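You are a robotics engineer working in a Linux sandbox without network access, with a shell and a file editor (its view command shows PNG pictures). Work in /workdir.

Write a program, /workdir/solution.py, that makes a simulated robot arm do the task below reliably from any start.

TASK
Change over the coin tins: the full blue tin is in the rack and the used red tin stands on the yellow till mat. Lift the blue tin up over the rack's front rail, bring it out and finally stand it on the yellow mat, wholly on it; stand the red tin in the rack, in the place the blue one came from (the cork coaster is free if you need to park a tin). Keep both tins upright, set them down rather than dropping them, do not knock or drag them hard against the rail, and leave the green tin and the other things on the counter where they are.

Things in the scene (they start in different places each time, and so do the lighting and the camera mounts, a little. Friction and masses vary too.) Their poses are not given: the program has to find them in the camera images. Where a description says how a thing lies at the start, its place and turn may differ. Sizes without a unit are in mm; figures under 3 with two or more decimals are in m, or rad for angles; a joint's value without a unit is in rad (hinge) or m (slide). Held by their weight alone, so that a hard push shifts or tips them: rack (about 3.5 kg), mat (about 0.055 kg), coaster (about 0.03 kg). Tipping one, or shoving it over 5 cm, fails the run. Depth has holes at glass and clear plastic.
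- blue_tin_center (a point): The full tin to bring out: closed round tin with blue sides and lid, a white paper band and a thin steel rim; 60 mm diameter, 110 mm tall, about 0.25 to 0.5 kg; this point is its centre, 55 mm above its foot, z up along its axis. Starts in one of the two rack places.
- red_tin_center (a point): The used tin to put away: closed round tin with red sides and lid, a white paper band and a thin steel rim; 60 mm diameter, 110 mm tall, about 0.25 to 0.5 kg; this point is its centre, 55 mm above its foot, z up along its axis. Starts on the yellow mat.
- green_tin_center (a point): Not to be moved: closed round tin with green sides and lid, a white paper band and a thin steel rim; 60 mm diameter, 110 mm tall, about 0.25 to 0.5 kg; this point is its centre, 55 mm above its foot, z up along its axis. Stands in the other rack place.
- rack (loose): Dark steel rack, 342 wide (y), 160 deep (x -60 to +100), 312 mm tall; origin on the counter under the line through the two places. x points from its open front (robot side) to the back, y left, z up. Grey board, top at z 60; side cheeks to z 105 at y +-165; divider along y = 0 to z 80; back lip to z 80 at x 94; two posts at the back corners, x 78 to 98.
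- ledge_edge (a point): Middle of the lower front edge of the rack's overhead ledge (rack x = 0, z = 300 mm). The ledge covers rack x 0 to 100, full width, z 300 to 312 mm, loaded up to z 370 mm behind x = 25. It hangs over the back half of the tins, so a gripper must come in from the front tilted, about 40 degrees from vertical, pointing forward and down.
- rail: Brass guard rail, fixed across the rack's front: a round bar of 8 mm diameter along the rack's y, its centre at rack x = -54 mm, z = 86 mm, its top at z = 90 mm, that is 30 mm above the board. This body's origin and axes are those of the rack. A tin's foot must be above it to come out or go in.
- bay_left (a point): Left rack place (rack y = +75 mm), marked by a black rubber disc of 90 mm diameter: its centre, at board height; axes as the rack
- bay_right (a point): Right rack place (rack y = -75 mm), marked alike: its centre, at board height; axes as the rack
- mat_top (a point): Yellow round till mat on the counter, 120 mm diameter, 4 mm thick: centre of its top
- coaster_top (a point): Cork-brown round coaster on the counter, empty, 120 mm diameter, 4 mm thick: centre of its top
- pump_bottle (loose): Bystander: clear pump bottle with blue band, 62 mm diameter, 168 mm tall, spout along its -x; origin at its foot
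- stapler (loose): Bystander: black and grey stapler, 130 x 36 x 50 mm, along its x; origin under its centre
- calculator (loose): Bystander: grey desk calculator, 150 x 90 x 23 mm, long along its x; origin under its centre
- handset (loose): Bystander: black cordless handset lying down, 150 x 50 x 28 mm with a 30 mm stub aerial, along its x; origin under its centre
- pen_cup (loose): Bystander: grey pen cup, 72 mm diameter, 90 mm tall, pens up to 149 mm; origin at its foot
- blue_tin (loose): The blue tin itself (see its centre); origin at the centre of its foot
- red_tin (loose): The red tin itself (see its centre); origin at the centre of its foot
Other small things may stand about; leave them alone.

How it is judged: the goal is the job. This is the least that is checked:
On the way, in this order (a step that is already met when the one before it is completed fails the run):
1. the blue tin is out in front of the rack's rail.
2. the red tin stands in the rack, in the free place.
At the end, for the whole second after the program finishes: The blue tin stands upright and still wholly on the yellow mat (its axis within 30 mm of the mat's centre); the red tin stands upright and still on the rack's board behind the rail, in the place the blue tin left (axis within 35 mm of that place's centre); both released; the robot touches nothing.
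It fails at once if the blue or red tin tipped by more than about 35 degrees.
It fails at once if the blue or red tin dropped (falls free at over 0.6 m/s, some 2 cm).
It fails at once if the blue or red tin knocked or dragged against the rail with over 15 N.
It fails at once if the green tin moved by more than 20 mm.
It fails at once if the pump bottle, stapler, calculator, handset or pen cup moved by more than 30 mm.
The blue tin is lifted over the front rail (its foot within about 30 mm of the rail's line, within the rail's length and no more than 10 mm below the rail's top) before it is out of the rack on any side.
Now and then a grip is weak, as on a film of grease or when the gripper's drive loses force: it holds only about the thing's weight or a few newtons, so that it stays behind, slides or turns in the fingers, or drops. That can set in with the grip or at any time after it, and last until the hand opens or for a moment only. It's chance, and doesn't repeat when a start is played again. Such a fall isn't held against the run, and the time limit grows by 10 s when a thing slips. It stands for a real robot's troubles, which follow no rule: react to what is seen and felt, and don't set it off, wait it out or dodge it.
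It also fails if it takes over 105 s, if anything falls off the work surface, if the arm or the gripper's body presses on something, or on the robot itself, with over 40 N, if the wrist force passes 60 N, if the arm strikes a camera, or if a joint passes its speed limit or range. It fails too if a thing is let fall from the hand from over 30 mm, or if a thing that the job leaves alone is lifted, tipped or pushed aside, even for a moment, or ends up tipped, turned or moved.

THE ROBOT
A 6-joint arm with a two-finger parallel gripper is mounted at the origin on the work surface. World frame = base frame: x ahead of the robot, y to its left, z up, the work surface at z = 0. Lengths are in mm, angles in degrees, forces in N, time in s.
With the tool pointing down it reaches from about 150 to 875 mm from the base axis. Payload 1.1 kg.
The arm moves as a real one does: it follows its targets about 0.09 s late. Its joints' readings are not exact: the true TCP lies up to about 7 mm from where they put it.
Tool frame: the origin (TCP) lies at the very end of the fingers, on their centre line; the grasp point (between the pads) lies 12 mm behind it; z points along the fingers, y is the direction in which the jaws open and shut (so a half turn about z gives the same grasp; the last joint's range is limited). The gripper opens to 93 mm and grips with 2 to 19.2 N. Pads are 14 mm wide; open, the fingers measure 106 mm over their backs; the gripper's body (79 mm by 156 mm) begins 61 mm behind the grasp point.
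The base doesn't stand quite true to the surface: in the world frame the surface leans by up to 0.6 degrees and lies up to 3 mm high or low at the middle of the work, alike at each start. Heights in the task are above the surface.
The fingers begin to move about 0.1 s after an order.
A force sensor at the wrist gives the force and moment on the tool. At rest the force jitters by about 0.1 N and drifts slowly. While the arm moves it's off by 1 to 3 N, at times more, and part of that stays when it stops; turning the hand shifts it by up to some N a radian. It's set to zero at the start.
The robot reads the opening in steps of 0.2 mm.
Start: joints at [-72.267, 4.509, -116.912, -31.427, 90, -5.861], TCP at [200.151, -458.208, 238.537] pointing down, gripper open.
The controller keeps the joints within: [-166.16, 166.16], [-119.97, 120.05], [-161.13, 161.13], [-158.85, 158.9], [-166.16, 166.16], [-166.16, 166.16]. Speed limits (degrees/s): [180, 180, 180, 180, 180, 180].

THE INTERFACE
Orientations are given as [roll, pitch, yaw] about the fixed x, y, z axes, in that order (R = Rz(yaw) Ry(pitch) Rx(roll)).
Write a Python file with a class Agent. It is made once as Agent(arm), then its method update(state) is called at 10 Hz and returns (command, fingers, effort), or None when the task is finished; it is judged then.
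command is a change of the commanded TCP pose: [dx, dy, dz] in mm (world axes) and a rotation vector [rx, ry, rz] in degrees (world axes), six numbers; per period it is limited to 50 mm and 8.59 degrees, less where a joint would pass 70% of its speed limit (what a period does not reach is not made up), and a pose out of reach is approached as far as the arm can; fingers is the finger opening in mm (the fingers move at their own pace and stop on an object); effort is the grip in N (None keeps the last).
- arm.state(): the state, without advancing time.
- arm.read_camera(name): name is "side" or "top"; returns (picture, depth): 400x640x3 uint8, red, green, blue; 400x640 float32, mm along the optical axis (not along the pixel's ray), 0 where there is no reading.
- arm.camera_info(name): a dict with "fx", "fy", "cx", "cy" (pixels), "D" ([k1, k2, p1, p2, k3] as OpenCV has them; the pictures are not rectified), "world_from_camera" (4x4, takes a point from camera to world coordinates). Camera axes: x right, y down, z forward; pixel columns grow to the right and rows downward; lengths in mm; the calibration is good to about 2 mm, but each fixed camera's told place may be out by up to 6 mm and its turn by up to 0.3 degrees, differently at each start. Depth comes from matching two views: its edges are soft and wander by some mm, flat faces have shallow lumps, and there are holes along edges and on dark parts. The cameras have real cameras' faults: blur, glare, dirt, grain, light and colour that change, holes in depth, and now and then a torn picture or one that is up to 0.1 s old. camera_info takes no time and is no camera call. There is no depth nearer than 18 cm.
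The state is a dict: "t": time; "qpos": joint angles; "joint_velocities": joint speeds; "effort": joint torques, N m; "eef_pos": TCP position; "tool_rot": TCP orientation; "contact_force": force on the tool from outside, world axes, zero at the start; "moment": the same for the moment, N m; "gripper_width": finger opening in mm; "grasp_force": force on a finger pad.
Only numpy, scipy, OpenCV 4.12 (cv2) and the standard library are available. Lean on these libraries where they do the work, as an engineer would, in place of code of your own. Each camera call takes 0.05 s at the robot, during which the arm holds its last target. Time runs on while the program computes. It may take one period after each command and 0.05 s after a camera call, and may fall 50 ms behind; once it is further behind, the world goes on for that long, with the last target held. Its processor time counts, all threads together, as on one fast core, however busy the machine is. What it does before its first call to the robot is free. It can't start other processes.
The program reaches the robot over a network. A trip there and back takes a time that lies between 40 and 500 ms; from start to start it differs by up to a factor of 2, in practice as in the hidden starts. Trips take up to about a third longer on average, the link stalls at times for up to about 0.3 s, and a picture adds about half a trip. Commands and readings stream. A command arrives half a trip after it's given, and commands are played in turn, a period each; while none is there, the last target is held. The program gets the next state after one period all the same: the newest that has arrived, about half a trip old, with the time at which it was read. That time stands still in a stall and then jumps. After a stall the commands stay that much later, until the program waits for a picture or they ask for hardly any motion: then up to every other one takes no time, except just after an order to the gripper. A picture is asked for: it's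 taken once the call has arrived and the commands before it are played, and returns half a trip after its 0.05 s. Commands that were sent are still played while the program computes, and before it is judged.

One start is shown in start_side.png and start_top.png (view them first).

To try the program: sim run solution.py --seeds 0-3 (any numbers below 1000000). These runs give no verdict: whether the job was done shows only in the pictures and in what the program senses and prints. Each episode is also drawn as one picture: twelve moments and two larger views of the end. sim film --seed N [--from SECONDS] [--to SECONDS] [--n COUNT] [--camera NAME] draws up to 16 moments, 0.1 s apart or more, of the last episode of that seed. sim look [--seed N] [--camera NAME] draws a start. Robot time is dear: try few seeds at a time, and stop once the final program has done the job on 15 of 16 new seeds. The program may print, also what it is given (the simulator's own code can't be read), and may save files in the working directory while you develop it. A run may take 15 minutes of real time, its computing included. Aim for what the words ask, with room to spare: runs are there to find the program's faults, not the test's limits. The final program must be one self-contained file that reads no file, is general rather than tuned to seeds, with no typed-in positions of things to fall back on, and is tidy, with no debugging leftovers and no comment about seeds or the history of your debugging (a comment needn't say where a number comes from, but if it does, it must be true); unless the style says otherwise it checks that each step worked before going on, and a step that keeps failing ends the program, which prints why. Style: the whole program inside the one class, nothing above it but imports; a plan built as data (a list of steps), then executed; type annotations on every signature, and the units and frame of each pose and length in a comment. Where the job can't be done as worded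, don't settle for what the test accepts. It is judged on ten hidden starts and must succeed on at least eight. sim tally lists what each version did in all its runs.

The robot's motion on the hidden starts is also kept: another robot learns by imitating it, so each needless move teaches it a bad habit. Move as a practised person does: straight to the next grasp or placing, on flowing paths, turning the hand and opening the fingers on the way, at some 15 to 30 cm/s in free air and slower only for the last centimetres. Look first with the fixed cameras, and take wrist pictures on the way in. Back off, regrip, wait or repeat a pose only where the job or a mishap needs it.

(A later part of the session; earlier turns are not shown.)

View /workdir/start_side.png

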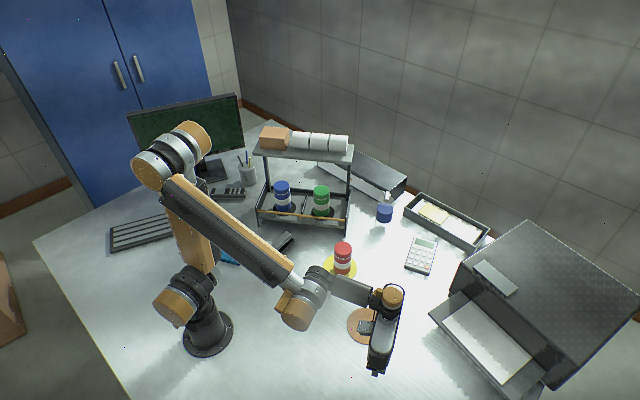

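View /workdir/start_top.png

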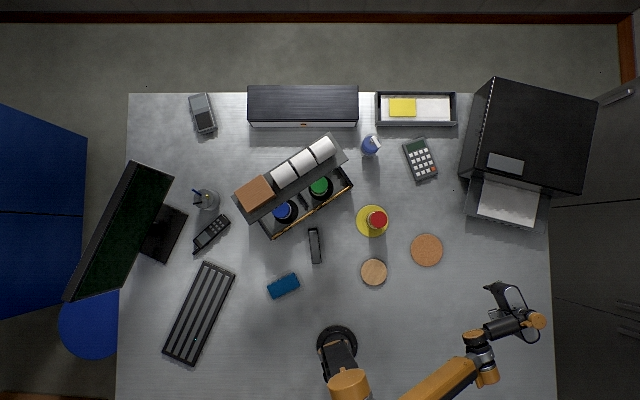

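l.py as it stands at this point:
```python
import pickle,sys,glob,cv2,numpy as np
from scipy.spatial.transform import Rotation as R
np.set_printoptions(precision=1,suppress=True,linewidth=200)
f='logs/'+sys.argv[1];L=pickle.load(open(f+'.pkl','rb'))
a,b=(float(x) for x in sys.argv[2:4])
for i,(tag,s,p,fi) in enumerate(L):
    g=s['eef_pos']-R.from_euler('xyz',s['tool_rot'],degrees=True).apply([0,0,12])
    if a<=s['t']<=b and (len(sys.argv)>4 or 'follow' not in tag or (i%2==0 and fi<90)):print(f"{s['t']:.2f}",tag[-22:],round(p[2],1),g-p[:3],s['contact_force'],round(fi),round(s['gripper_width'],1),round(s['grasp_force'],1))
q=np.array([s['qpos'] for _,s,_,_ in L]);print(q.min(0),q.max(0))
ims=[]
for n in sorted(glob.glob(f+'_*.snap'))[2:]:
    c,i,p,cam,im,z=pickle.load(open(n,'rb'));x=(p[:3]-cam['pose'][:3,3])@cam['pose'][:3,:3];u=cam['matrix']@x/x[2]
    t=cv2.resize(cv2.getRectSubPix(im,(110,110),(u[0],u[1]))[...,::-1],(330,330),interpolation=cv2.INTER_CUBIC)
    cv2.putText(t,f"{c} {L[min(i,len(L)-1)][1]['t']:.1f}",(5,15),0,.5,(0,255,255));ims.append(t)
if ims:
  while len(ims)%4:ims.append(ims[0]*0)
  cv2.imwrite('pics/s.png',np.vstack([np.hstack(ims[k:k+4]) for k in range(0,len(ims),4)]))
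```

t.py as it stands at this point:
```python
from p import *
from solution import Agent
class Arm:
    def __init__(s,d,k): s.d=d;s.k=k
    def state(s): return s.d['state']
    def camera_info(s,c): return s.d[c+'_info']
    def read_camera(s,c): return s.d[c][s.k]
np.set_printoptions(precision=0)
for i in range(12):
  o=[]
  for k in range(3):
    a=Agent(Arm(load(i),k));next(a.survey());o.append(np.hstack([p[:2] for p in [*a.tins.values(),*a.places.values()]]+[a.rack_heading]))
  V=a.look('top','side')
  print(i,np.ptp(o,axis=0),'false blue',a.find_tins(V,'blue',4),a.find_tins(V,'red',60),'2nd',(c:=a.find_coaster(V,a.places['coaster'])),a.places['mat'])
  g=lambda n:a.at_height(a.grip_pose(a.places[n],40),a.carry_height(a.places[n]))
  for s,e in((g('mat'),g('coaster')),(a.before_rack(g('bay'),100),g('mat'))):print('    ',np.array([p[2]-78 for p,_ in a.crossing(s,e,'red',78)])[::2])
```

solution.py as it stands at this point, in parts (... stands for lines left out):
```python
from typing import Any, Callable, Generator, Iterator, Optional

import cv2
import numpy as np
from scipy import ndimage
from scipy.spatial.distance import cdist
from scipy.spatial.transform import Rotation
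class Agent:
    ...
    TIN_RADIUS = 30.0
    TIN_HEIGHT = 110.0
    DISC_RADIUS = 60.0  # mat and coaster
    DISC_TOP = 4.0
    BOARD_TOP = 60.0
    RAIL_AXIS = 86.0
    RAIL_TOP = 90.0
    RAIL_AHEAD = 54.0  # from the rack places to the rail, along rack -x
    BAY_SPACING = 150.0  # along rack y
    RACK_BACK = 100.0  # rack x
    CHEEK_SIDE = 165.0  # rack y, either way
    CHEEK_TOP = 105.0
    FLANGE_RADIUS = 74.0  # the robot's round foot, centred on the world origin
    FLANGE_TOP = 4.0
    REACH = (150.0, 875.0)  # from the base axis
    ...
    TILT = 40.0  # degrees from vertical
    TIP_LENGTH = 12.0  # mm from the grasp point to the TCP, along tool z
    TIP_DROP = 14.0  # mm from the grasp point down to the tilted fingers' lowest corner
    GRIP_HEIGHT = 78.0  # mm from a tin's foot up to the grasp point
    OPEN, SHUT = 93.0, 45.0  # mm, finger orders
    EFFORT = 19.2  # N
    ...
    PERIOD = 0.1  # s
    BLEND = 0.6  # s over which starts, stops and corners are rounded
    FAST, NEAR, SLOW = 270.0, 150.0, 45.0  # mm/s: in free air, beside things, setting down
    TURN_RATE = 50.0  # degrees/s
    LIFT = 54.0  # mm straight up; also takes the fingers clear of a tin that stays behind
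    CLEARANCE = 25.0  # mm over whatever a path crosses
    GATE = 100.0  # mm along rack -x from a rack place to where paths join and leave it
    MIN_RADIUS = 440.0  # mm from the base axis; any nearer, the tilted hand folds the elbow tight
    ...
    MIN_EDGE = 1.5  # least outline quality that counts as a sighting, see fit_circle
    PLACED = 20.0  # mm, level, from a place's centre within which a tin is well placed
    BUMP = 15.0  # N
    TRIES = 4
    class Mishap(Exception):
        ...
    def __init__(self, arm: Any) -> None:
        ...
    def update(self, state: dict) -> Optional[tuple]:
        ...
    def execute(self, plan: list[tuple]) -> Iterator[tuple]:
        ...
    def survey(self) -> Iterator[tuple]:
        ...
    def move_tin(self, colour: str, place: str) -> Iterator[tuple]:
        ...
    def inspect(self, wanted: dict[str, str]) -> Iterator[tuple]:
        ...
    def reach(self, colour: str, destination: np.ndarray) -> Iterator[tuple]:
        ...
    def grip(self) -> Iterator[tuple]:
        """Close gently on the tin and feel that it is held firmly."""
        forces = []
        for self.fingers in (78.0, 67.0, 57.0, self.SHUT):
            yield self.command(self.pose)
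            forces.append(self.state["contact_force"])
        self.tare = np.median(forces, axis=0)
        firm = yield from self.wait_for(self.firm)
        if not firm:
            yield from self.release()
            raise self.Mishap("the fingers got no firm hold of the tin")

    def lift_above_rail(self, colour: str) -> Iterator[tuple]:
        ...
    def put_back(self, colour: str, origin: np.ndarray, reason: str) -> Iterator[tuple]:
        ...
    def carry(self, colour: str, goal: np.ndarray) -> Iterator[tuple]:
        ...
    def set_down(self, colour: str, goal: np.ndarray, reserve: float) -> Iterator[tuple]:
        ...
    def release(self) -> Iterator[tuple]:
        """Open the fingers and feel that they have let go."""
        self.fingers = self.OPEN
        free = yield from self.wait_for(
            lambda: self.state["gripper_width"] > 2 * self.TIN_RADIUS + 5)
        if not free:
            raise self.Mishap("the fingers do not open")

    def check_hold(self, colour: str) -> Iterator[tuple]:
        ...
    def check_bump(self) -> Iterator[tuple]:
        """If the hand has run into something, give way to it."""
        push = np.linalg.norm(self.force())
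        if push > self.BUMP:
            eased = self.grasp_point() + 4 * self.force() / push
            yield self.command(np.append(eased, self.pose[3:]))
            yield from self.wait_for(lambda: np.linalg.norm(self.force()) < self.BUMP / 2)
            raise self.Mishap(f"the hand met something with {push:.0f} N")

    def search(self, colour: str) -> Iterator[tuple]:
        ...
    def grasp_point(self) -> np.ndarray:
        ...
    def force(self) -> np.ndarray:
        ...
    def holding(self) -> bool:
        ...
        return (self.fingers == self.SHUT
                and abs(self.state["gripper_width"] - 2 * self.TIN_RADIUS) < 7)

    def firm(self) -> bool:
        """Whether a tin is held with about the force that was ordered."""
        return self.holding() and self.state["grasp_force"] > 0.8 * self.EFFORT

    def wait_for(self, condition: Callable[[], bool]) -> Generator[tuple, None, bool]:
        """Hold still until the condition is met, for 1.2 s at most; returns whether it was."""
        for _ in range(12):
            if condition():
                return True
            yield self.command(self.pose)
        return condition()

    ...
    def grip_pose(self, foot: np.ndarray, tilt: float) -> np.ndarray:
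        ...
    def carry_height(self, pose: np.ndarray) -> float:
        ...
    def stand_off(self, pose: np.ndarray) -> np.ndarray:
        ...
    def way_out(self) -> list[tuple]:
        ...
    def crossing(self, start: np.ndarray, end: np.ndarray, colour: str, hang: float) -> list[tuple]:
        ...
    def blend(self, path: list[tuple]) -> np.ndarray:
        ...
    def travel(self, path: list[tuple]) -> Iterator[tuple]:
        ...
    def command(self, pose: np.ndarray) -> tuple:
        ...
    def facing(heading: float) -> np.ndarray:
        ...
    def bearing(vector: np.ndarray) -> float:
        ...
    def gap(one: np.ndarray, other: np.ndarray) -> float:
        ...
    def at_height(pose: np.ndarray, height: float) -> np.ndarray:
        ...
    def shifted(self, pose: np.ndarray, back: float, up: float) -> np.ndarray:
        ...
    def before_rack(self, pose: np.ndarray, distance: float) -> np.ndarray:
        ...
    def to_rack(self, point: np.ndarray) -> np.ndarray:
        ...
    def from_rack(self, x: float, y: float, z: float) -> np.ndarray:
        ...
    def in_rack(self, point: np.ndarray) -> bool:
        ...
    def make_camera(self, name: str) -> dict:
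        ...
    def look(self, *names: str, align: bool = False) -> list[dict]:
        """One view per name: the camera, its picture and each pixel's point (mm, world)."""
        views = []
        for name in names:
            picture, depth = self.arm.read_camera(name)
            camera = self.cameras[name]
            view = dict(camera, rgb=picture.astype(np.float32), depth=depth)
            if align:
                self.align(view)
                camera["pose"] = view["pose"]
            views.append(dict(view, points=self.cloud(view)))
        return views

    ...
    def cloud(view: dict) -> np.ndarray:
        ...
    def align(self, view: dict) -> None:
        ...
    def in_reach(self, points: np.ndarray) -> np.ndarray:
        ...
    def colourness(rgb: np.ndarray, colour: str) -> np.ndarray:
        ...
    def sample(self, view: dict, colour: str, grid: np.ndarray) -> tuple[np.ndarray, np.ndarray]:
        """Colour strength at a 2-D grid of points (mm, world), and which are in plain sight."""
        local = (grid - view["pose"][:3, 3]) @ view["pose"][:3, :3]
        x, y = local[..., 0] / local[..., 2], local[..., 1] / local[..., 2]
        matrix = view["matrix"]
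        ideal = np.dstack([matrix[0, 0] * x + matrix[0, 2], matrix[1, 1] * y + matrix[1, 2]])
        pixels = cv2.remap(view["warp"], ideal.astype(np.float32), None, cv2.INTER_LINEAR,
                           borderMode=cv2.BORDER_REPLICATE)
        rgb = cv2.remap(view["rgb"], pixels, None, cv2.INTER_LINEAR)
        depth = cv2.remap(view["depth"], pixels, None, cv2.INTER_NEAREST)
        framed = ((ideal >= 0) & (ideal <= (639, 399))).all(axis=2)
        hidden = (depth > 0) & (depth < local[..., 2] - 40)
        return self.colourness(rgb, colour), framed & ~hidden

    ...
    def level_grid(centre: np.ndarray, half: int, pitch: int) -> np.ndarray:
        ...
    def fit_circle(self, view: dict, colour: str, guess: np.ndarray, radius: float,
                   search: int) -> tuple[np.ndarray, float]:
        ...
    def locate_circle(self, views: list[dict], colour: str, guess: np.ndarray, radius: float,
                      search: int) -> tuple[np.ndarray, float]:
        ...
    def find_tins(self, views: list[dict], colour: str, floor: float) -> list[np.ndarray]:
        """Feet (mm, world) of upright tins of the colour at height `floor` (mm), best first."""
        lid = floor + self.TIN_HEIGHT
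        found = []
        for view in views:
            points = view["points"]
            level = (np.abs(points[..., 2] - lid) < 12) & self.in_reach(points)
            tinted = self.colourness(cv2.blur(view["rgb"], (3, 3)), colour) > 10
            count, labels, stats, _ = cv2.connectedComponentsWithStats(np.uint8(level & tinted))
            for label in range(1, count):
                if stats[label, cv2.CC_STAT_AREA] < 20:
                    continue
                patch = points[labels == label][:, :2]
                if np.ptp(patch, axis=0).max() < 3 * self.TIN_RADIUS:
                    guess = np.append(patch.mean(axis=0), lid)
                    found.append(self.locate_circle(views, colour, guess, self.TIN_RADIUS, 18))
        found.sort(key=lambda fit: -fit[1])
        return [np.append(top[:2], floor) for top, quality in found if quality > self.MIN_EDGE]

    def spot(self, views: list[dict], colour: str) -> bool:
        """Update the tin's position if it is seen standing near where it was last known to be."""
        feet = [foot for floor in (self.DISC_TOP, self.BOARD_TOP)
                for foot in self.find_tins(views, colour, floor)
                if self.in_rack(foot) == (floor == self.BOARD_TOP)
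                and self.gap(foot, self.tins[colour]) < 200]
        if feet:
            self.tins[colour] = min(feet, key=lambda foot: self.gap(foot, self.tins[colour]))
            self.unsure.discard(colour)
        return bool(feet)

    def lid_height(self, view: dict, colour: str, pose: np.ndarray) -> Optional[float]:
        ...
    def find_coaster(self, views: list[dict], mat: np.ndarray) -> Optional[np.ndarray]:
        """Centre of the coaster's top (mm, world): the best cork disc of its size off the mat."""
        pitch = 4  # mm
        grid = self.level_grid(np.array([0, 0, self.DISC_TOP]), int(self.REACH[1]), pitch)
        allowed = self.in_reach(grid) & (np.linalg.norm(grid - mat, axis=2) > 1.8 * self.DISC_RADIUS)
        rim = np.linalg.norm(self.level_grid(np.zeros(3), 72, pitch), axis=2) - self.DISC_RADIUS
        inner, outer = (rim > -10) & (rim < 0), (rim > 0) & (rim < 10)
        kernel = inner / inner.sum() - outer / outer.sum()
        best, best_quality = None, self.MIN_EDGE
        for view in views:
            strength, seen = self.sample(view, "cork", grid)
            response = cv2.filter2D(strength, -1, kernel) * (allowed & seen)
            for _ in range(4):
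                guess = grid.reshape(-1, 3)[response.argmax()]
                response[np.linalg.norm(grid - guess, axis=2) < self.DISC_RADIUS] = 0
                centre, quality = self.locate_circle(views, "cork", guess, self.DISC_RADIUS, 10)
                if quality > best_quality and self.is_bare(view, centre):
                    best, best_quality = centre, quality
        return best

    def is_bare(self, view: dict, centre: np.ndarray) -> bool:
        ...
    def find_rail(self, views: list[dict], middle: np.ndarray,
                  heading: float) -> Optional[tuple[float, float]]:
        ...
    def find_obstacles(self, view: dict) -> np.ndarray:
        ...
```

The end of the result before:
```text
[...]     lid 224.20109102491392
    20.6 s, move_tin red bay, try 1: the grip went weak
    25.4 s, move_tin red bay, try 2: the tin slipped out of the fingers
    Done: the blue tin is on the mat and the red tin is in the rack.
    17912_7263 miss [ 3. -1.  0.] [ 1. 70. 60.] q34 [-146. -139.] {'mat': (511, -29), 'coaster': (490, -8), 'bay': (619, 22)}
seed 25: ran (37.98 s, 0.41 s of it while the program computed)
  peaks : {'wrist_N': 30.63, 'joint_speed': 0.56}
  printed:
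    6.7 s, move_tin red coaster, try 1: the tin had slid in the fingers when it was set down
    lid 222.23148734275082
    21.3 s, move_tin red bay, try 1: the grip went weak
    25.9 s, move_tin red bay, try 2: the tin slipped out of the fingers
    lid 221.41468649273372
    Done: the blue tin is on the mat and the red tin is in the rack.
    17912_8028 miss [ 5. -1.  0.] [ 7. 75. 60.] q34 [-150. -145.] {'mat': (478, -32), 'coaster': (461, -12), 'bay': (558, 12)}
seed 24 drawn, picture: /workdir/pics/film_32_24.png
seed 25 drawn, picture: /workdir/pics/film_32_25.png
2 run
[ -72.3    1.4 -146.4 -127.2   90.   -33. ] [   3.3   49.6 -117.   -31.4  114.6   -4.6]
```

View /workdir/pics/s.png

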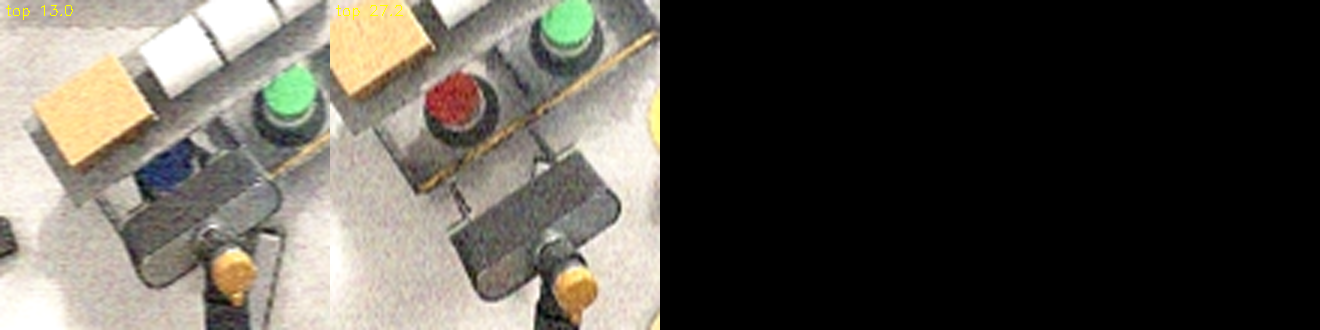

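```bash
cd /workdir; cat > e.py <<'E'
import sys,glob,pickle,cv2,numpy as np
from solution import Agent
class Arm:
    def __init__(s,f): s.S=[pickle.load(open(n,'rb')) for n in sorted(glob.glob(f'logs/{f}_*.snap'))];s.L=pickle.load(open(f'logs/{f}.pkl','rb'));s.end=False
    def state(s): return s.L[0][1]
    def g(s,c): return [x for x in s.S if x[0]==c][-s.end]
    def camera_info(s,c): return s.g(c)[3]['info']
    def read_camera(s,c): return s.g(c)[4:]
rows=[]
for f in sys.argv[1:]:
    a=Agent(Arm(f));next(a.survey());print({k:a.to_rack(v).round() for k,v in a.tins.items()});r=[]
    for e,c in((False,'blue'),(True,'red')):
        a.arm.end=e;v=a.look('top')[0];b=a.places['bay']
        print([a.to_rack(x).round() for x in a.find_tins([v],c,60)])
        for z in(0,110):
            g=a.level_grid(np.zeros(3),75,1)[::-1,::-1];g=b+(0,0,z)+g[...,:1]*a.facing(a.rack_heading)+g[...,1:2]*a.facing(a.rack_heading+90)
            a.colourness=lambda rgb,c:rgb;im=cv2.resize(a.sample(v,c,g)[0][...,::-1].astype('uint8'),(302,302));del a.colourness
            cv2.circle(im,(151,151),60 if z else 90,(0,255,255),1);r.append(im)
    rows.append(np.hstack(r))
cv2.imwrite('pics/s.png',np.vstack(rows))
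E
python3 e.py 17090_7108 17912_7263 17912_8028; python3 l.py 17090_7108 2.5 9 a
```

View /workdir/pics/s.png

```text
{'blue': array([ 5., 79., 60.]), 'green': array([  3., -79.,  60.]), 'red': array([-162., -159.,    4.])}
[array([ 5., 80., 60.])]
[array([-7., 73., 60.])]
{'blue': array([-7., 77., 60.]), 'green': array([ -3., -77.,  60.]), 'red': array([-341., -288.,    4.])}
[array([-7., 77., 60.])]
[array([ 1., 70., 60.])]
{'blue': array([ 3., 74., 60.]), 'green': array([  5., -74.,  60.]), 'red': array([-289., -191.,    4.])}
[array([ 6., 76., 60.])]
[array([ 7., 75., 60.])]
2.58 reach/travel 162.1 [-53.3 -54.5  18.6] [ 0.1 -0.3  0.5] 93 93.0 0.0
2.68 reach/travel 154.6 [-50.9 -51.1  20.9] [-0.2  0.3  1. ] 93 93.0 0.0
2.78 reach/travel 144.5 [-43.5 -41.4  25.2] [0.2 0.3 0.9] 93 93.0 0.0
2.89 reach/travel 131.8 [-31.1 -25.4  31.1] [0.3 1.4 0.8] 93 93.0 0.0
2.98 reach/travel 117.8 [-22.2 -12.4  38.1] [0.2 0.4 0.3] 93 93.0 0.0
3.09 reach/travel 104.7 [-14.5  -2.4  40.8] [-0.4  0.2  0.2] 93 93.0 0.0
3.19 reach/travel 94.4 [-11.9   1.8  38.4] [ 0.1  0.3 -0.1] 93 93.0 0.0
3.28 reach/travel 87.5 [-11.6   2.8  32.7] [0.1 0.6 0. ] 93 93.0 0.0
3.39 reach/travel 83.8 [-10.1   2.5  22.3] [ 0. -0.  0.] 93 93.0 0.0
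3.49 reach/travel 82.3 [-7.5  1.7 13.5] [-0.7  0.1 -0.3] 93 93.0 0.0
3.58 reach/travel 82.0 [-4.4  0.8  7.4] [ 0.2  0.4 -0.5] 93 93.0 0.0
3.67 grip 82.0 [-1.8  0.   3.6] [-0.1  0.  -0.2] 78 93.0 0.0
3.77 grip 82.0 [-0.4 -0.4  1.9] [-0.1 -0.1 -0.2] 67 93.0 0.0
3.88 grip 82.0 [ 0.1 -0.6  1.3] [-0.1  0.2 -0.2] 57 93.0 0.0
3.99 grip 82.0 [ 0.2 -0.6  1.2] [ 0.1  0.2 -0.2] 45 81.6 0.0
4.08 grip/wait_for 82.0 [ 0.2 -0.6  1.1] [ 0.1  0.2 -0. ] 45 70.2 0.0
4.18 grip/wait_for 82.0 [ 0.2 -0.7  1. ] [-0.7 -0.6  0.3] 45 59.7 10.2
4.29 carry 82.5 [ 0.2 -0.7  0.4] [-0.6  0.1  0.6] 45 59.7 19.2
4.39 carry 85.6 [ 0.2 -0.7 -2.6] [-0.7 -0.2  0.8] 45 59.7 19.2
4.49 carry 93.1 [  0.2  -0.7 -10.1] [-0.5 -0.1  0.9] 45 59.7 19.2
4.59 carry 105.0 [  0.2  -0.5 -22. ] [-0.9  0.2 -0.4] 45 59.7 19.2
4.69 carry 118.2 [  0.3   1.8 -33.5] [-0.1 -0.1 -3.7] 45 59.7 19.2
4.78 carry 128.5 [  2.3  10.  -36.5] [-0.2 -0.  -3.6] 45 59.7 19.2
4.89 carry 134.1 [  6.6  26.3 -28.7] [ 0.   1.1 -2.7] 45 59.7 19.2
4.99 carry 135.8 [ 12.1  47.2 -17.1] [-0.   0.6 -2.7] 45 59.7 19.2
5.08 carry 136.0 [16.8 65.6 -7.4] [ 0.1  1.7 -2.4] 45 59.7 19.2
5.19 carry 136.0 [18.6 73.7 -1.2] [-0.4  0.7 -2.5] 45 59.7 19.2
5.29 carry 136.0 [18.7 77.  -0.2] [ 0.9  0.2 -3.3] 45 59.7 19.2
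5.39 carry 136.0 [18.8 77.2  0.8] [ 0.5  0.4 -2.7] 45 59.7 19.2
5.48 carry 135.8 [19.3 78.9  1.5] [-0.7  0.2 -3. ] 45 59.7 19.2
5.59 carry 134.4 [18.1 73.7  2.8] [ 0.1 -0.8 -2.8] 45 59.7 19.2
5.68 carry 131.0 [16.2 66.1  6.3] [-0.2 -1.2 -3. ] 45 59.7 19.2
5.79 carry 125.9 [11.4 46.4 11.2] [ 0.2 -0.1 -3.3] 45 59.7 19.2
5.88 carry 120.5 [ 7.1 29.4 15.5] [ 0.   0.  -3.1] 45 59.7 19.2
5.99 set_down 116.0 [ 2.4 10.1 16.1] [ 0.3 -0.2 -2.5] 45 59.7 19.2
6.08 set_down 112.1 [ 0.7  3.1 15. ] [ 0.1 -0.8 -3.3] 45 59.7 19.2
6.18 set_down 107.6 [ 0.1  0.2 13.3] [-0.4  0.  -3.4] 45 59.7 19.2
6.28 set_down 103.1 [ 0.2  0.  13.2] [-0.1  0.1 -3.1] 45 59.7 19.2
6.38 set_down 98.6 [ 0.3 -0.1 13.9] [-0.3  0.  -3.3] 45 59.7 19.2
6.48 set_down 94.1 [ 0.4 -0.2 14.2] [ 0.4 -0.  -2.9] 45 59.7 19.2
6.59 set_down 89.9 [ 0.4 -0.2 13.6] [-0.3  0.6 -2.9] 45 59.7 19.2
6.69 set_down 87.1 [ 0.4 -0.3 11.8] [-0.1  0.1 -3.2] 45 59.7 19.2
6.79 set_down 85.3 [ 0.3 -0.5  9.1] [-0.3  0.2 -3.2] 45 59.7 19.2
6.89 set_down 84.0 [ 0.2 -0.5  6.3] [-0.1  0.1 -3.3] 45 59.7 19.2
6.99 set_down 82.7 [ 0.1 -0.5  4.8] [-0.5 -0.  -2.9] 45 59.7 19.2
7.09 set_down 81.4 [ 0.2 -0.6  4.5] [-0.2  0.1 -2.9] 45 59.7 19.2
7.18 set_down 80.1 [ 0.2 -0.6  4.7] [-0.1 -0.1 -2.8] 45 59.7 19.2
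7.29 set_down 78.8 [ 0.2 -0.7  4.8] [-0.8  0.9 -0.4] 45 59.7 19.2
7.38 set_down 78.6 [ 0.6 -1.   5. ] [-0.9  0.8  1.6] 45 59.7 19.2
7.48 set_down 82.0 [ 1.  -1.4  1.5] [-2.2  1.7  6.3] 45 59.7 19.2
7.59 release/wait_for 82.0 [ 1.4 -1.8  1.5] [-2.8  2.4  9.2] 93 59.7 19.2
7.68 release/wait_for 82.0 [ 1.5 -1.8  1.5] [-2.6  2.5  8.7] 93 59.7 19.2
7.79 release/wait_for 82.0 [ 1.3 -1.7  1.5] [ 0.5 -0.4  1.6] 93 59.7 19.2
7.88 reach/travel 82.6 [ 0.8 -1.2 -0. ] [-0.4 -0.  -0.3] 93 73.6 0.0
7.98 reach/travel 85.4 [ 1.2 -1.5 -3.3] [-0.1  0.1 -0.2] 93 90.3 0.0
8.08 reach/travel 92.5 [  3.   -2.8 -10.4] [ 0.1  0.1 -0.3] 93 92.6 0.0
8.18 reach/travel 103.8 [  5.9  -5.  -20.8] [-0.  -0.  -0.3] 93 93.0 0.0
8.28 reach/travel 117.5 [  8.7  -7.2 -31.5] [ 0.2 -0.2 -0.4] 93 93.0 0.0
8.39 reach/travel 131.6 [ 10.2  -8.7 -37.7] [-0.2 -0.1 -1. ] 93 93.0 0.0
8.47 reach/travel 144.6 [ 11.  -12.2 -41.2] [-0.3  0.1  0.1] 93 93.0 0.0
8.59 reach/travel 154.9 [  8.9 -20.1 -35.5] [-0.8  0.4  0.1] 93 93.0 0.0
8.69 reach/travel 161.5 [  6.3 -35.4 -28. ] [-0.1  0.6 -0.2] 93 93.0 0.0
8.79 reach/travel 165.5 [  3.1 -54.5 -18.9] [-0.4 -0.   0.5] 93 93.0 0.0
8.88 reach/travel 168.6 [  1.2 -71.1 -12.4] [ 0.7  0.3 -0.2] 93 93.0 0.0
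8.98 reach/travel 171.5 [  0.2 -79.6  -8.7] [ 0.3 -0.1 -0.9] 93 93.0 0.0
[ -72.3    1.4 -146.4 -127.2   90.   -33. ] [   3.3   49.6 -117.   -31.4  114.6   -4.6]
```

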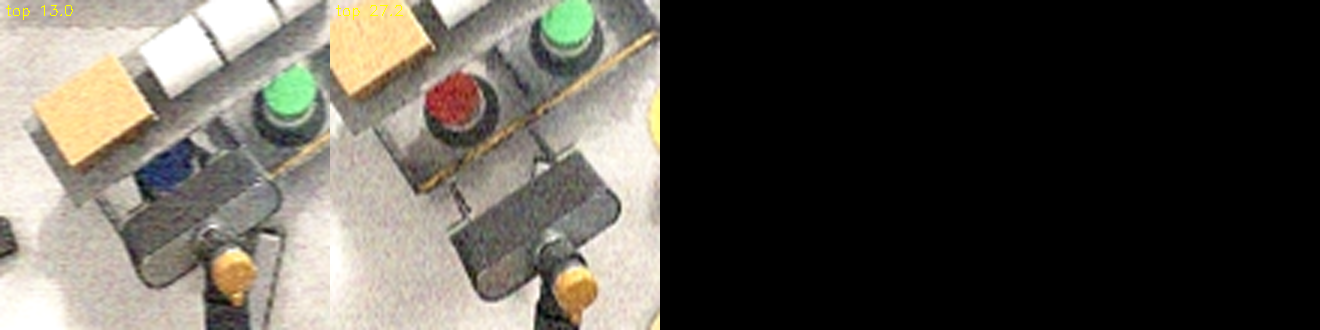

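```bash
cd /workdir; python3 e.py 17090_7108 17912_7263 17912_8028 >/dev/null; cp pics/s.png pics/e.png
```

View /workdir/pics/e.png

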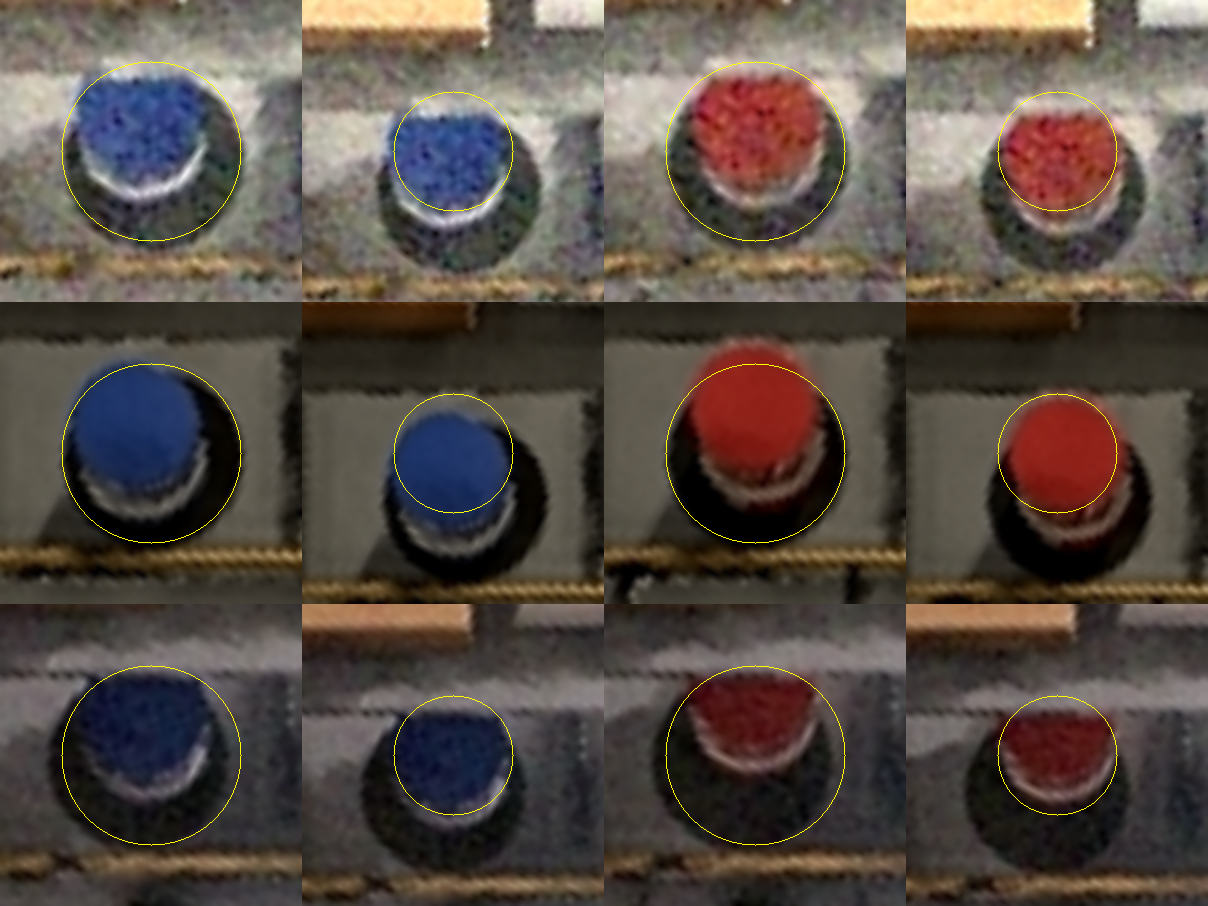

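```bash
cd /workdir; python3 - <<'E'
s=open('solution.py').read()
def rep(a,b):
    global s
    assert s.count(a)==1,a
    s=s.replace(a,b)
rep('''            view = dict(camera, rgb=picture.astype(np.float32), depth=depth)
''','''            # Depth has holes along edges, so near things are widened to tell what they hide.
            nearest = ndimage.minimum_filter(np.where(depth > 0, depth, np.inf), 5)
            view = dict(camera, rgb=picture.astype(np.float32), depth=depth, nearest=nearest)
''')
rep('''depth = cv2.remap(view["depth"], pixels''','''nearest = cv2.remap(view["nearest"], pixels''')
rep("(depth > 0) & (depth < local[..., 2] - 40)","nearest < local[..., 2] - 50")
rep('''        for self.fingers in (78.0, 67.0, 57.0, self.SHUT):
''','''        for opening in (78.0, 67.0, 57.0, self.SHUT):  # mm
            self.fingers = opening
''')
rep('''self.wait_for(
            lambda: self.state["gripper_width"] > 2 * self.TIN_RADIUS + 5)''','self.wait_for(self.opened)')
rep("lambda: np.linalg.norm(self.force()) < self.BUMP / 2","self.unstrained")
rep('''    def wait_for(''','''    def opened(self) -> bool:
        """Whether the fingers stand wider than a tin."""
        return self.state["gripper_width"] > 2 * self.TIN_RADIUS + 5

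    def unstrained(self) -> bool:
        """Whether the hand feels little more than a tin's weight."""
        return np.linalg.norm(self.force()) < self.BUMP / 2

    def wait_for(''')
rep("found.sort(key=lambda fit: -fit[1])","found.sort(key=itemgetter(1), reverse=True)")
rep("key=lambda foot: self.gap(foot, self.tins[colour]))","key=partial(self.gap, self.tins[colour]))")
rep("from typing","from functools import partial\nfrom operator import itemgetter\nfrom typing")
rep("allowed = self.in_reach(grid) & (np.linalg.norm(grid - mat, axis=2) > 1.8 * self.DISC_RADIUS)","off_mat = np.linalg.norm(grid - mat, axis=2) > 1.8 * self.DISC_RADIUS\n        allowed = self.in_reach(grid) & off_mat")
open('solution.py','w').write(s)
E
awk 'length>100' solution.py; grep -n lambda solution.py; python3 e.py 17090_7108 17912_7263 17912_8028; python3 t.py | grep false | cut -c1-150
```

```text
            grid = (np.append(middle[:2], self.RAIL_AXIS) - ahead[:, None, None] * self.facing(trial)
{'blue': array([ 6., 79., 60.]), 'green': array([  4., -79.,  60.]), 'red': array([-161., -160.,    4.])}
[array([ 6., 78., 60.])]
[array([ 2., 72., 60.])]
{'blue': array([-8., 77., 60.]), 'green': array([ -4., -77.,  60.]), 'red': array([-339., -291.,    4.])}
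[array([-8., 76., 60.])]
[array([ 1., 70., 60.])]
{'blue': array([ 3., 74., 60.]), 'green': array([  5., -74.,  60.]), 'red': array([-289., -191.,    4.])}
[array([ 4., 76., 60.])]
[array([16., 77., 60.])]
0 [0. 0. 1. 1. 1. 1. 2. 1. 1. 1. 0. 1. 0.] false blue [] [] 2nd None [ 403. -414.    4.]
1 [1. 1. 1. 1. 0. 1. 3. 2. 0. 1. 1. 1. 0.] false blue [] [] 2nd None [ 344. -377.    4.]
2 [1. 1. 1. 1. 1. 0. 1. 1. 0. 0. 1. 0. 0.] false blue [] [] 2nd None [ 403. -371.    4.]
3 [1. 0. 1. 0. 1. 0. 1. 2. 1. 1. 1. 1. 0.] false blue [array([559.,  26.,   4.])] [] 2nd None [ 434. -265.    4.]
4 [1. 1. 1. 1. 0. 1. 2. 2. 1. 0. 0. 0. 0.] false blue [array([616., 126.,   4.])] [] 2nd None [ 471. -321.    4.]
5 [2. 1. 1. 0. 1. 1. 2. 2. 1. 0. 1. 0. 0.] false blue [] [] 2nd None [555. -62.   4.]
6 [1. 2. 0. 2. 1. 2. 2. 3. 1. 2. 1. 2. 0.] false blue [] [] 2nd None [ 510. -309.    4.]
7 [2. 2. 3. 4. 1. 1. 1. 0. 1. 1. 1. 2. 0.] false blue [array([604.,  72.,   4.]), array([642., 106.,   4.])] [] 2nd None [ 464. -248.    4.]
8 [1. 0. 1. 1. 1. 1. 1. 1. 2. 0. 1. 1. 0.] false blue [] [] 2nd None [ 556. -167.    4.]
9 [1. 1. 0. 1. 0. 0. 2. 1. 1. 1. 1. 1. 0.] false blue [array([540., 152.,   4.])] [] 2nd None [ 536. -147.    4.]
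10 [1. 0. 0. 1. 2. 1. 1. 1. 0. 1. 1. 1. 0.] false blue [array([604., 331.,   4.])] [] 2nd None [574. -80.   4.]
11 [1. 0. 1. 0. 1. 2. 1. 2. 1. 1. 1. 0. 0.] false blue [] [] 2nd None [ 423. -389.    4.]
```

```bash
cd /workdir; python3 - <<'E'
s=open('solution.py').read()
s=s.replace("self.RAIL_AXIS) - ahead[:, None, None]","self.RAIL_AXIS)\n                    - ahead[:, None, None]")
open('solution.py','w').write(s)
E
cat > ends.py <<'E'
import sys,glob,os,cv2,numpy as np
T=[]
for k in range(int(sys.argv[1]),int(sys.argv[2])+1):
    im=cv2.imread(max(glob.glob(f'pics/film_*_{k}.png'),key=os.path.getmtime))
    t=cv2.resize(np.hstack([im[810:1010,170:470],im[840:1040,790:1070]]),None,fx=1.5,fy=1.5,interpolation=cv2.INTER_CUBIC);cv2.putText(t,str(k),(5,20),0,.7,(0,255,255),2);T.append(t)
cv2.imwrite('pics/ends.png',np.vstack([np.hstack(T[i:i+2]) for i in range(0,len(T),2)]))
E
sim run solution.py --seeds 100-107 | grep -v -e drawn -e printed| sed 's/(forces.*limit)//'; python3 ends.py 100 107
```

View /workdir/pics/ends.png

```text
seed 100: ran (27.99 s, 0.38 s of it while the program computed)
  peaks : {'wrist_N': 11.38, 'joint_speed': 0.31}
    Done: the blue tin is on the mat and the red tin is in the rack.
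seed 101: ran (28.7 s, 0.33 s of it while the program computed)
  peaks : {'wrist_N': 15.72, 'joint_speed': 0.57}
    Done: the blue tin is on the mat and the red tin is in the rack.
seed 102: ran (28.68 s, 0.33 s of it while the program computed)
  peaks : {'wrist_N': 14.04, 'joint_speed': 0.45}
    Done: the blue tin is on the mat and the red tin is in the rack.
seed 103: ran (31.43 s, 0.34 s of it while the program computed)
  peaks : {'wrist_N': 10.42, 'joint_speed': 0.3}
    Done: the blue tin is on the mat and the red tin is in the rack.
seed 104: ran (29.09 s, 0.25 s of it while the program computed)
  peaks : {'wrist_N': 8.96, 'joint_speed': 0.41}
    Done: the blue tin is on the mat and the red tin is in the rack.
seed 105: ran (27.57 s, 0.34 s of it while the program computed)
  peaks : {'wrist_N': 9.48, 'joint_speed': 0.45}
    Done: the blue tin is on the mat and the red tin is in the rack.
seed 106: ran (28.67 s, 0.33 s of it while the program computed)
  peaks : {'wrist_N': 11.45, 'joint_speed': 0.42}
    Done: the blue tin is on the mat and the red tin is in the rack.
seed 107: ran (29.07 s, 0.27 s of it while the program computed)
  peaks : {'wrist_N': 13.78, 'joint_speed': 0.56}
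    Done: the blue tin is on the mat and the red tin is in the rack.
8 run
```

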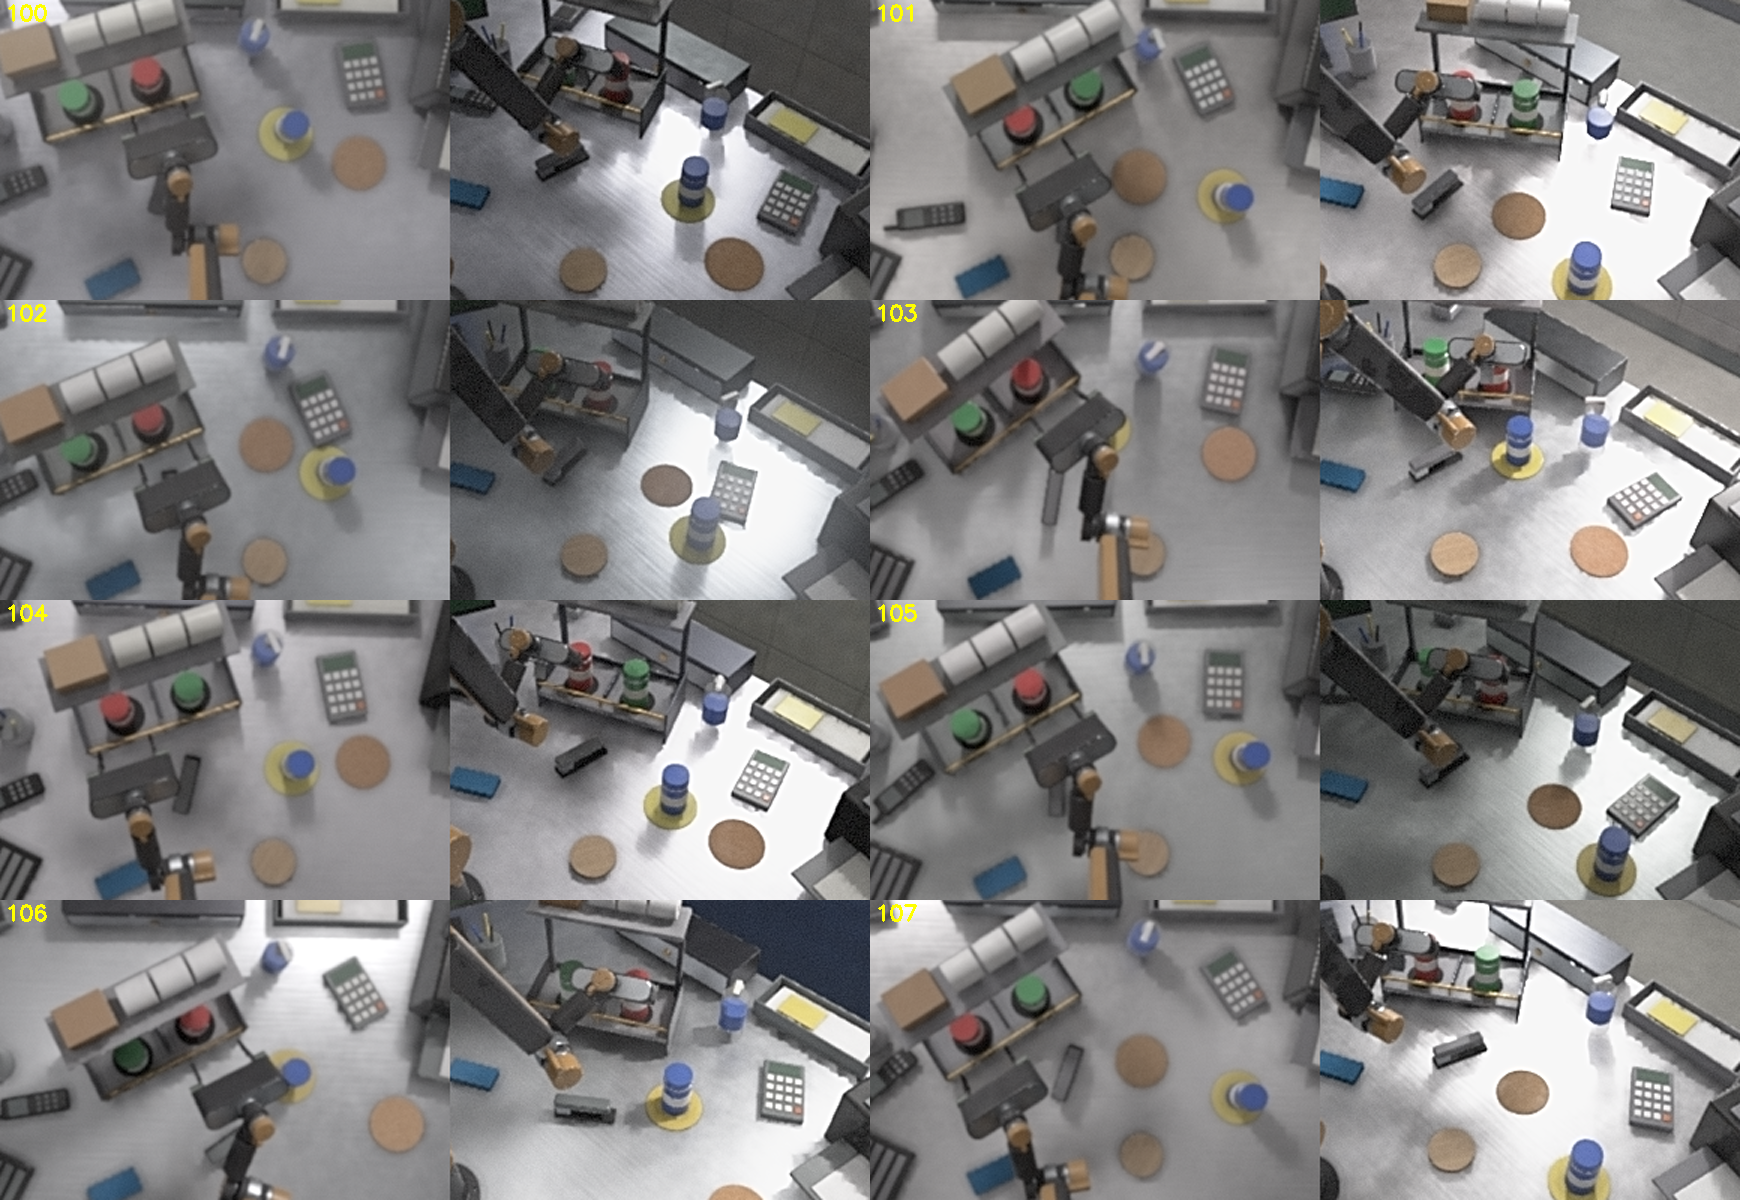

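```bash
cd /workdir; sim run solution.py --seeds 108-115 | grep -v -e drawn -e printed| sed 's/(forces.*limit)//'; python3 ends.py 108 115; sim tally | tail -20
```

View /workdir/pics/ends.png

```text
seed 108: ran (29.62 s, 0.37 s of it while the program computed)
  peaks : {'wrist_N': 15.99, 'joint_speed': 0.57}
    Done: the blue tin is on the mat and the red tin is in the rack.
seed 109: ran (29.73 s, 0.38 s of it while the program computed)
  peaks : {'wrist_N': 13.46, 'joint_speed': 0.28}
    Done: the blue tin is on the mat and the red tin is in the rack.
seed 110: ran (28.09 s, 0.33 s of it while the program computed)
  peaks : {'wrist_N': 12.26, 'joint_speed': 0.39}
    Done: the blue tin is on the mat and the red tin is in the rack.
seed 111: ran (30.89 s, 0.33 s of it while the program computed)
  peaks : {'wrist_N': 13.5, 'joint_speed': 0.44}
    Done: the blue tin is on the mat and the red tin is in the rack.
seed 112: ran (30.49 s, 0.26 s of it while the program computed)
  peaks : {'wrist_N': 10.13, 'joint_speed': 0.36}
    Done: the blue tin is on the mat and the red tin is in the rack.
seed 113: ran (29.56 s, 0.27 s of it while the program computed)
  peaks : {'wrist_N': 14.42, 'joint_speed': 0.63}
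    Done: the blue tin is on the mat and the red tin is in the rack.
seed 114: ran (31.57 s, 0.3 s of it while the program computed)
  peaks : {'wrist_N': 11.69, 'joint_speed': 0.36}
    Done: the blue tin is on the mat and the red tin is in the rack.
seed 115: ran (32.93 s, 0.28 s of it while the program computed)
  peaks : {'wrist_N': 14.75, 'joint_speed': 0.59}
    22.4 s, move_tin red bay, try 1: the grip went weak
    Done: the blue tin is on the mat and the red tin is in the rack.
8 run
version 1, cap.py: 12 runs, on seeds 0-11; peak wrist force 0 N, highest fall 0 mm, largest shift of a thing to be left alone 0 mm
version 2, kin.py: 1 runs, on seeds 0; peak wrist force 0 N, highest fall 0 mm, largest shift of a thing to be left alone 0 mm
version 3, dev.py: 2 runs, on seeds 0,3; peak wrist force 24 N, highest fall 0 mm, largest shift of a thing to be left alone 0 mm
version 4, dev.py: 3 runs, on seeds 3,5,7; peak wrist force 24 N, highest fall 0 mm, largest shift of a thing to be left alone 0 mm
version 5, dev.py: 8 runs, on seeds 8-15; peak wrist force 16 N, highest fall 0 mm, largest shift of a thing to be left alone 0 mm
version 6, inj_a.py: 1 runs, on seeds 20; peak wrist force 22 N, highest fall 0 mm, largest shift of a thing to be left alone 0 mm
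version 7, inj_b.py: 1 runs, on seeds 21; peak wrist force 10 N, highest fall 81 mm, largest shift of a thing to be left alone 0 mm
version 8, inj_c.py: 1 runs, on seeds 22; peak wrist force 18 N, highest fall 41 mm, largest shift of a thing to be left alone 13 mm
version 9, inj_d.py: 1 runs, on seeds 23; peak wrist force 10 N, highest fall 27 mm, largest shift of a thing to be left alone 0 mm
version 10, inj_e.py: 2 runs, on seeds 24-25; peak wrist force 31 N, highest fall 32 mm, largest shift of a thing to be left alone 0 mm
version 11, solution.py as it stands: 16 runs, on seeds 100-115; peak wrist force 16 N, highest fall 0 mm, largest shift of a thing to be left alone 0 mm
```

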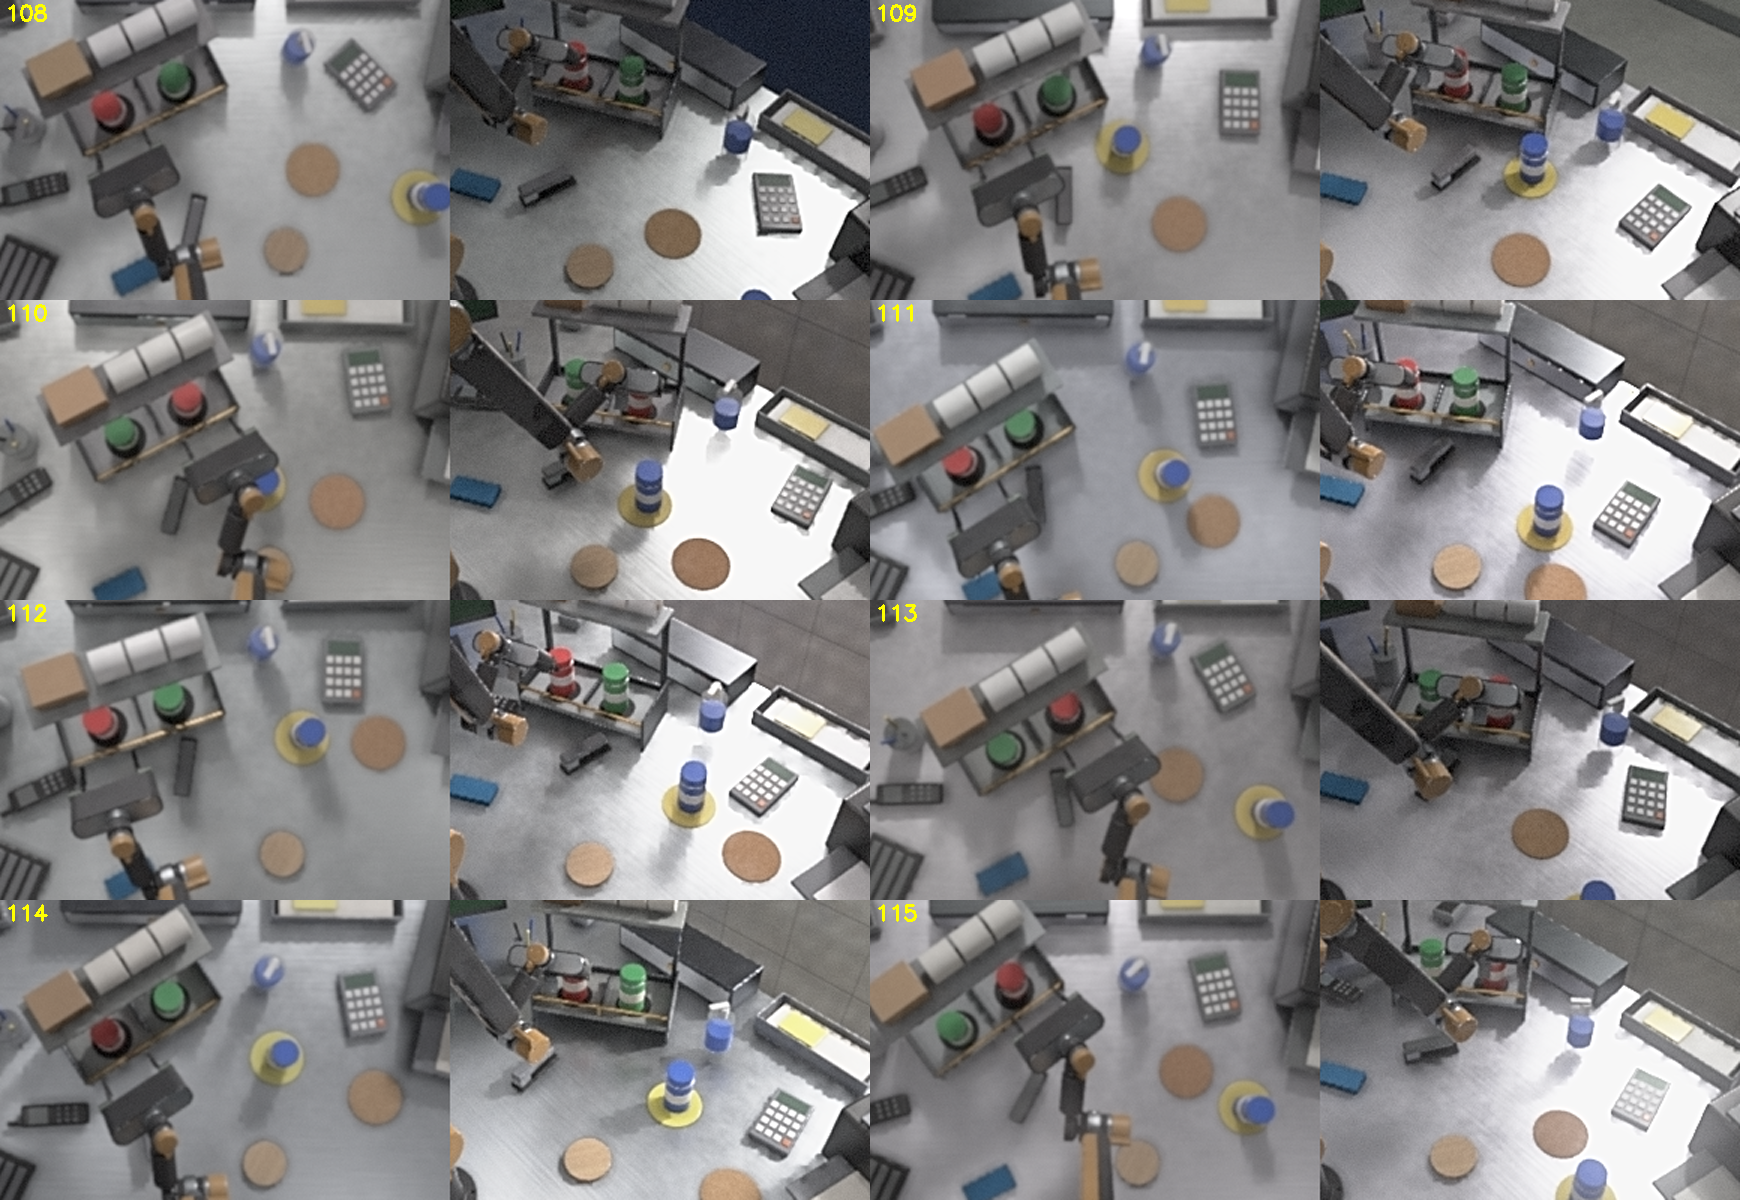

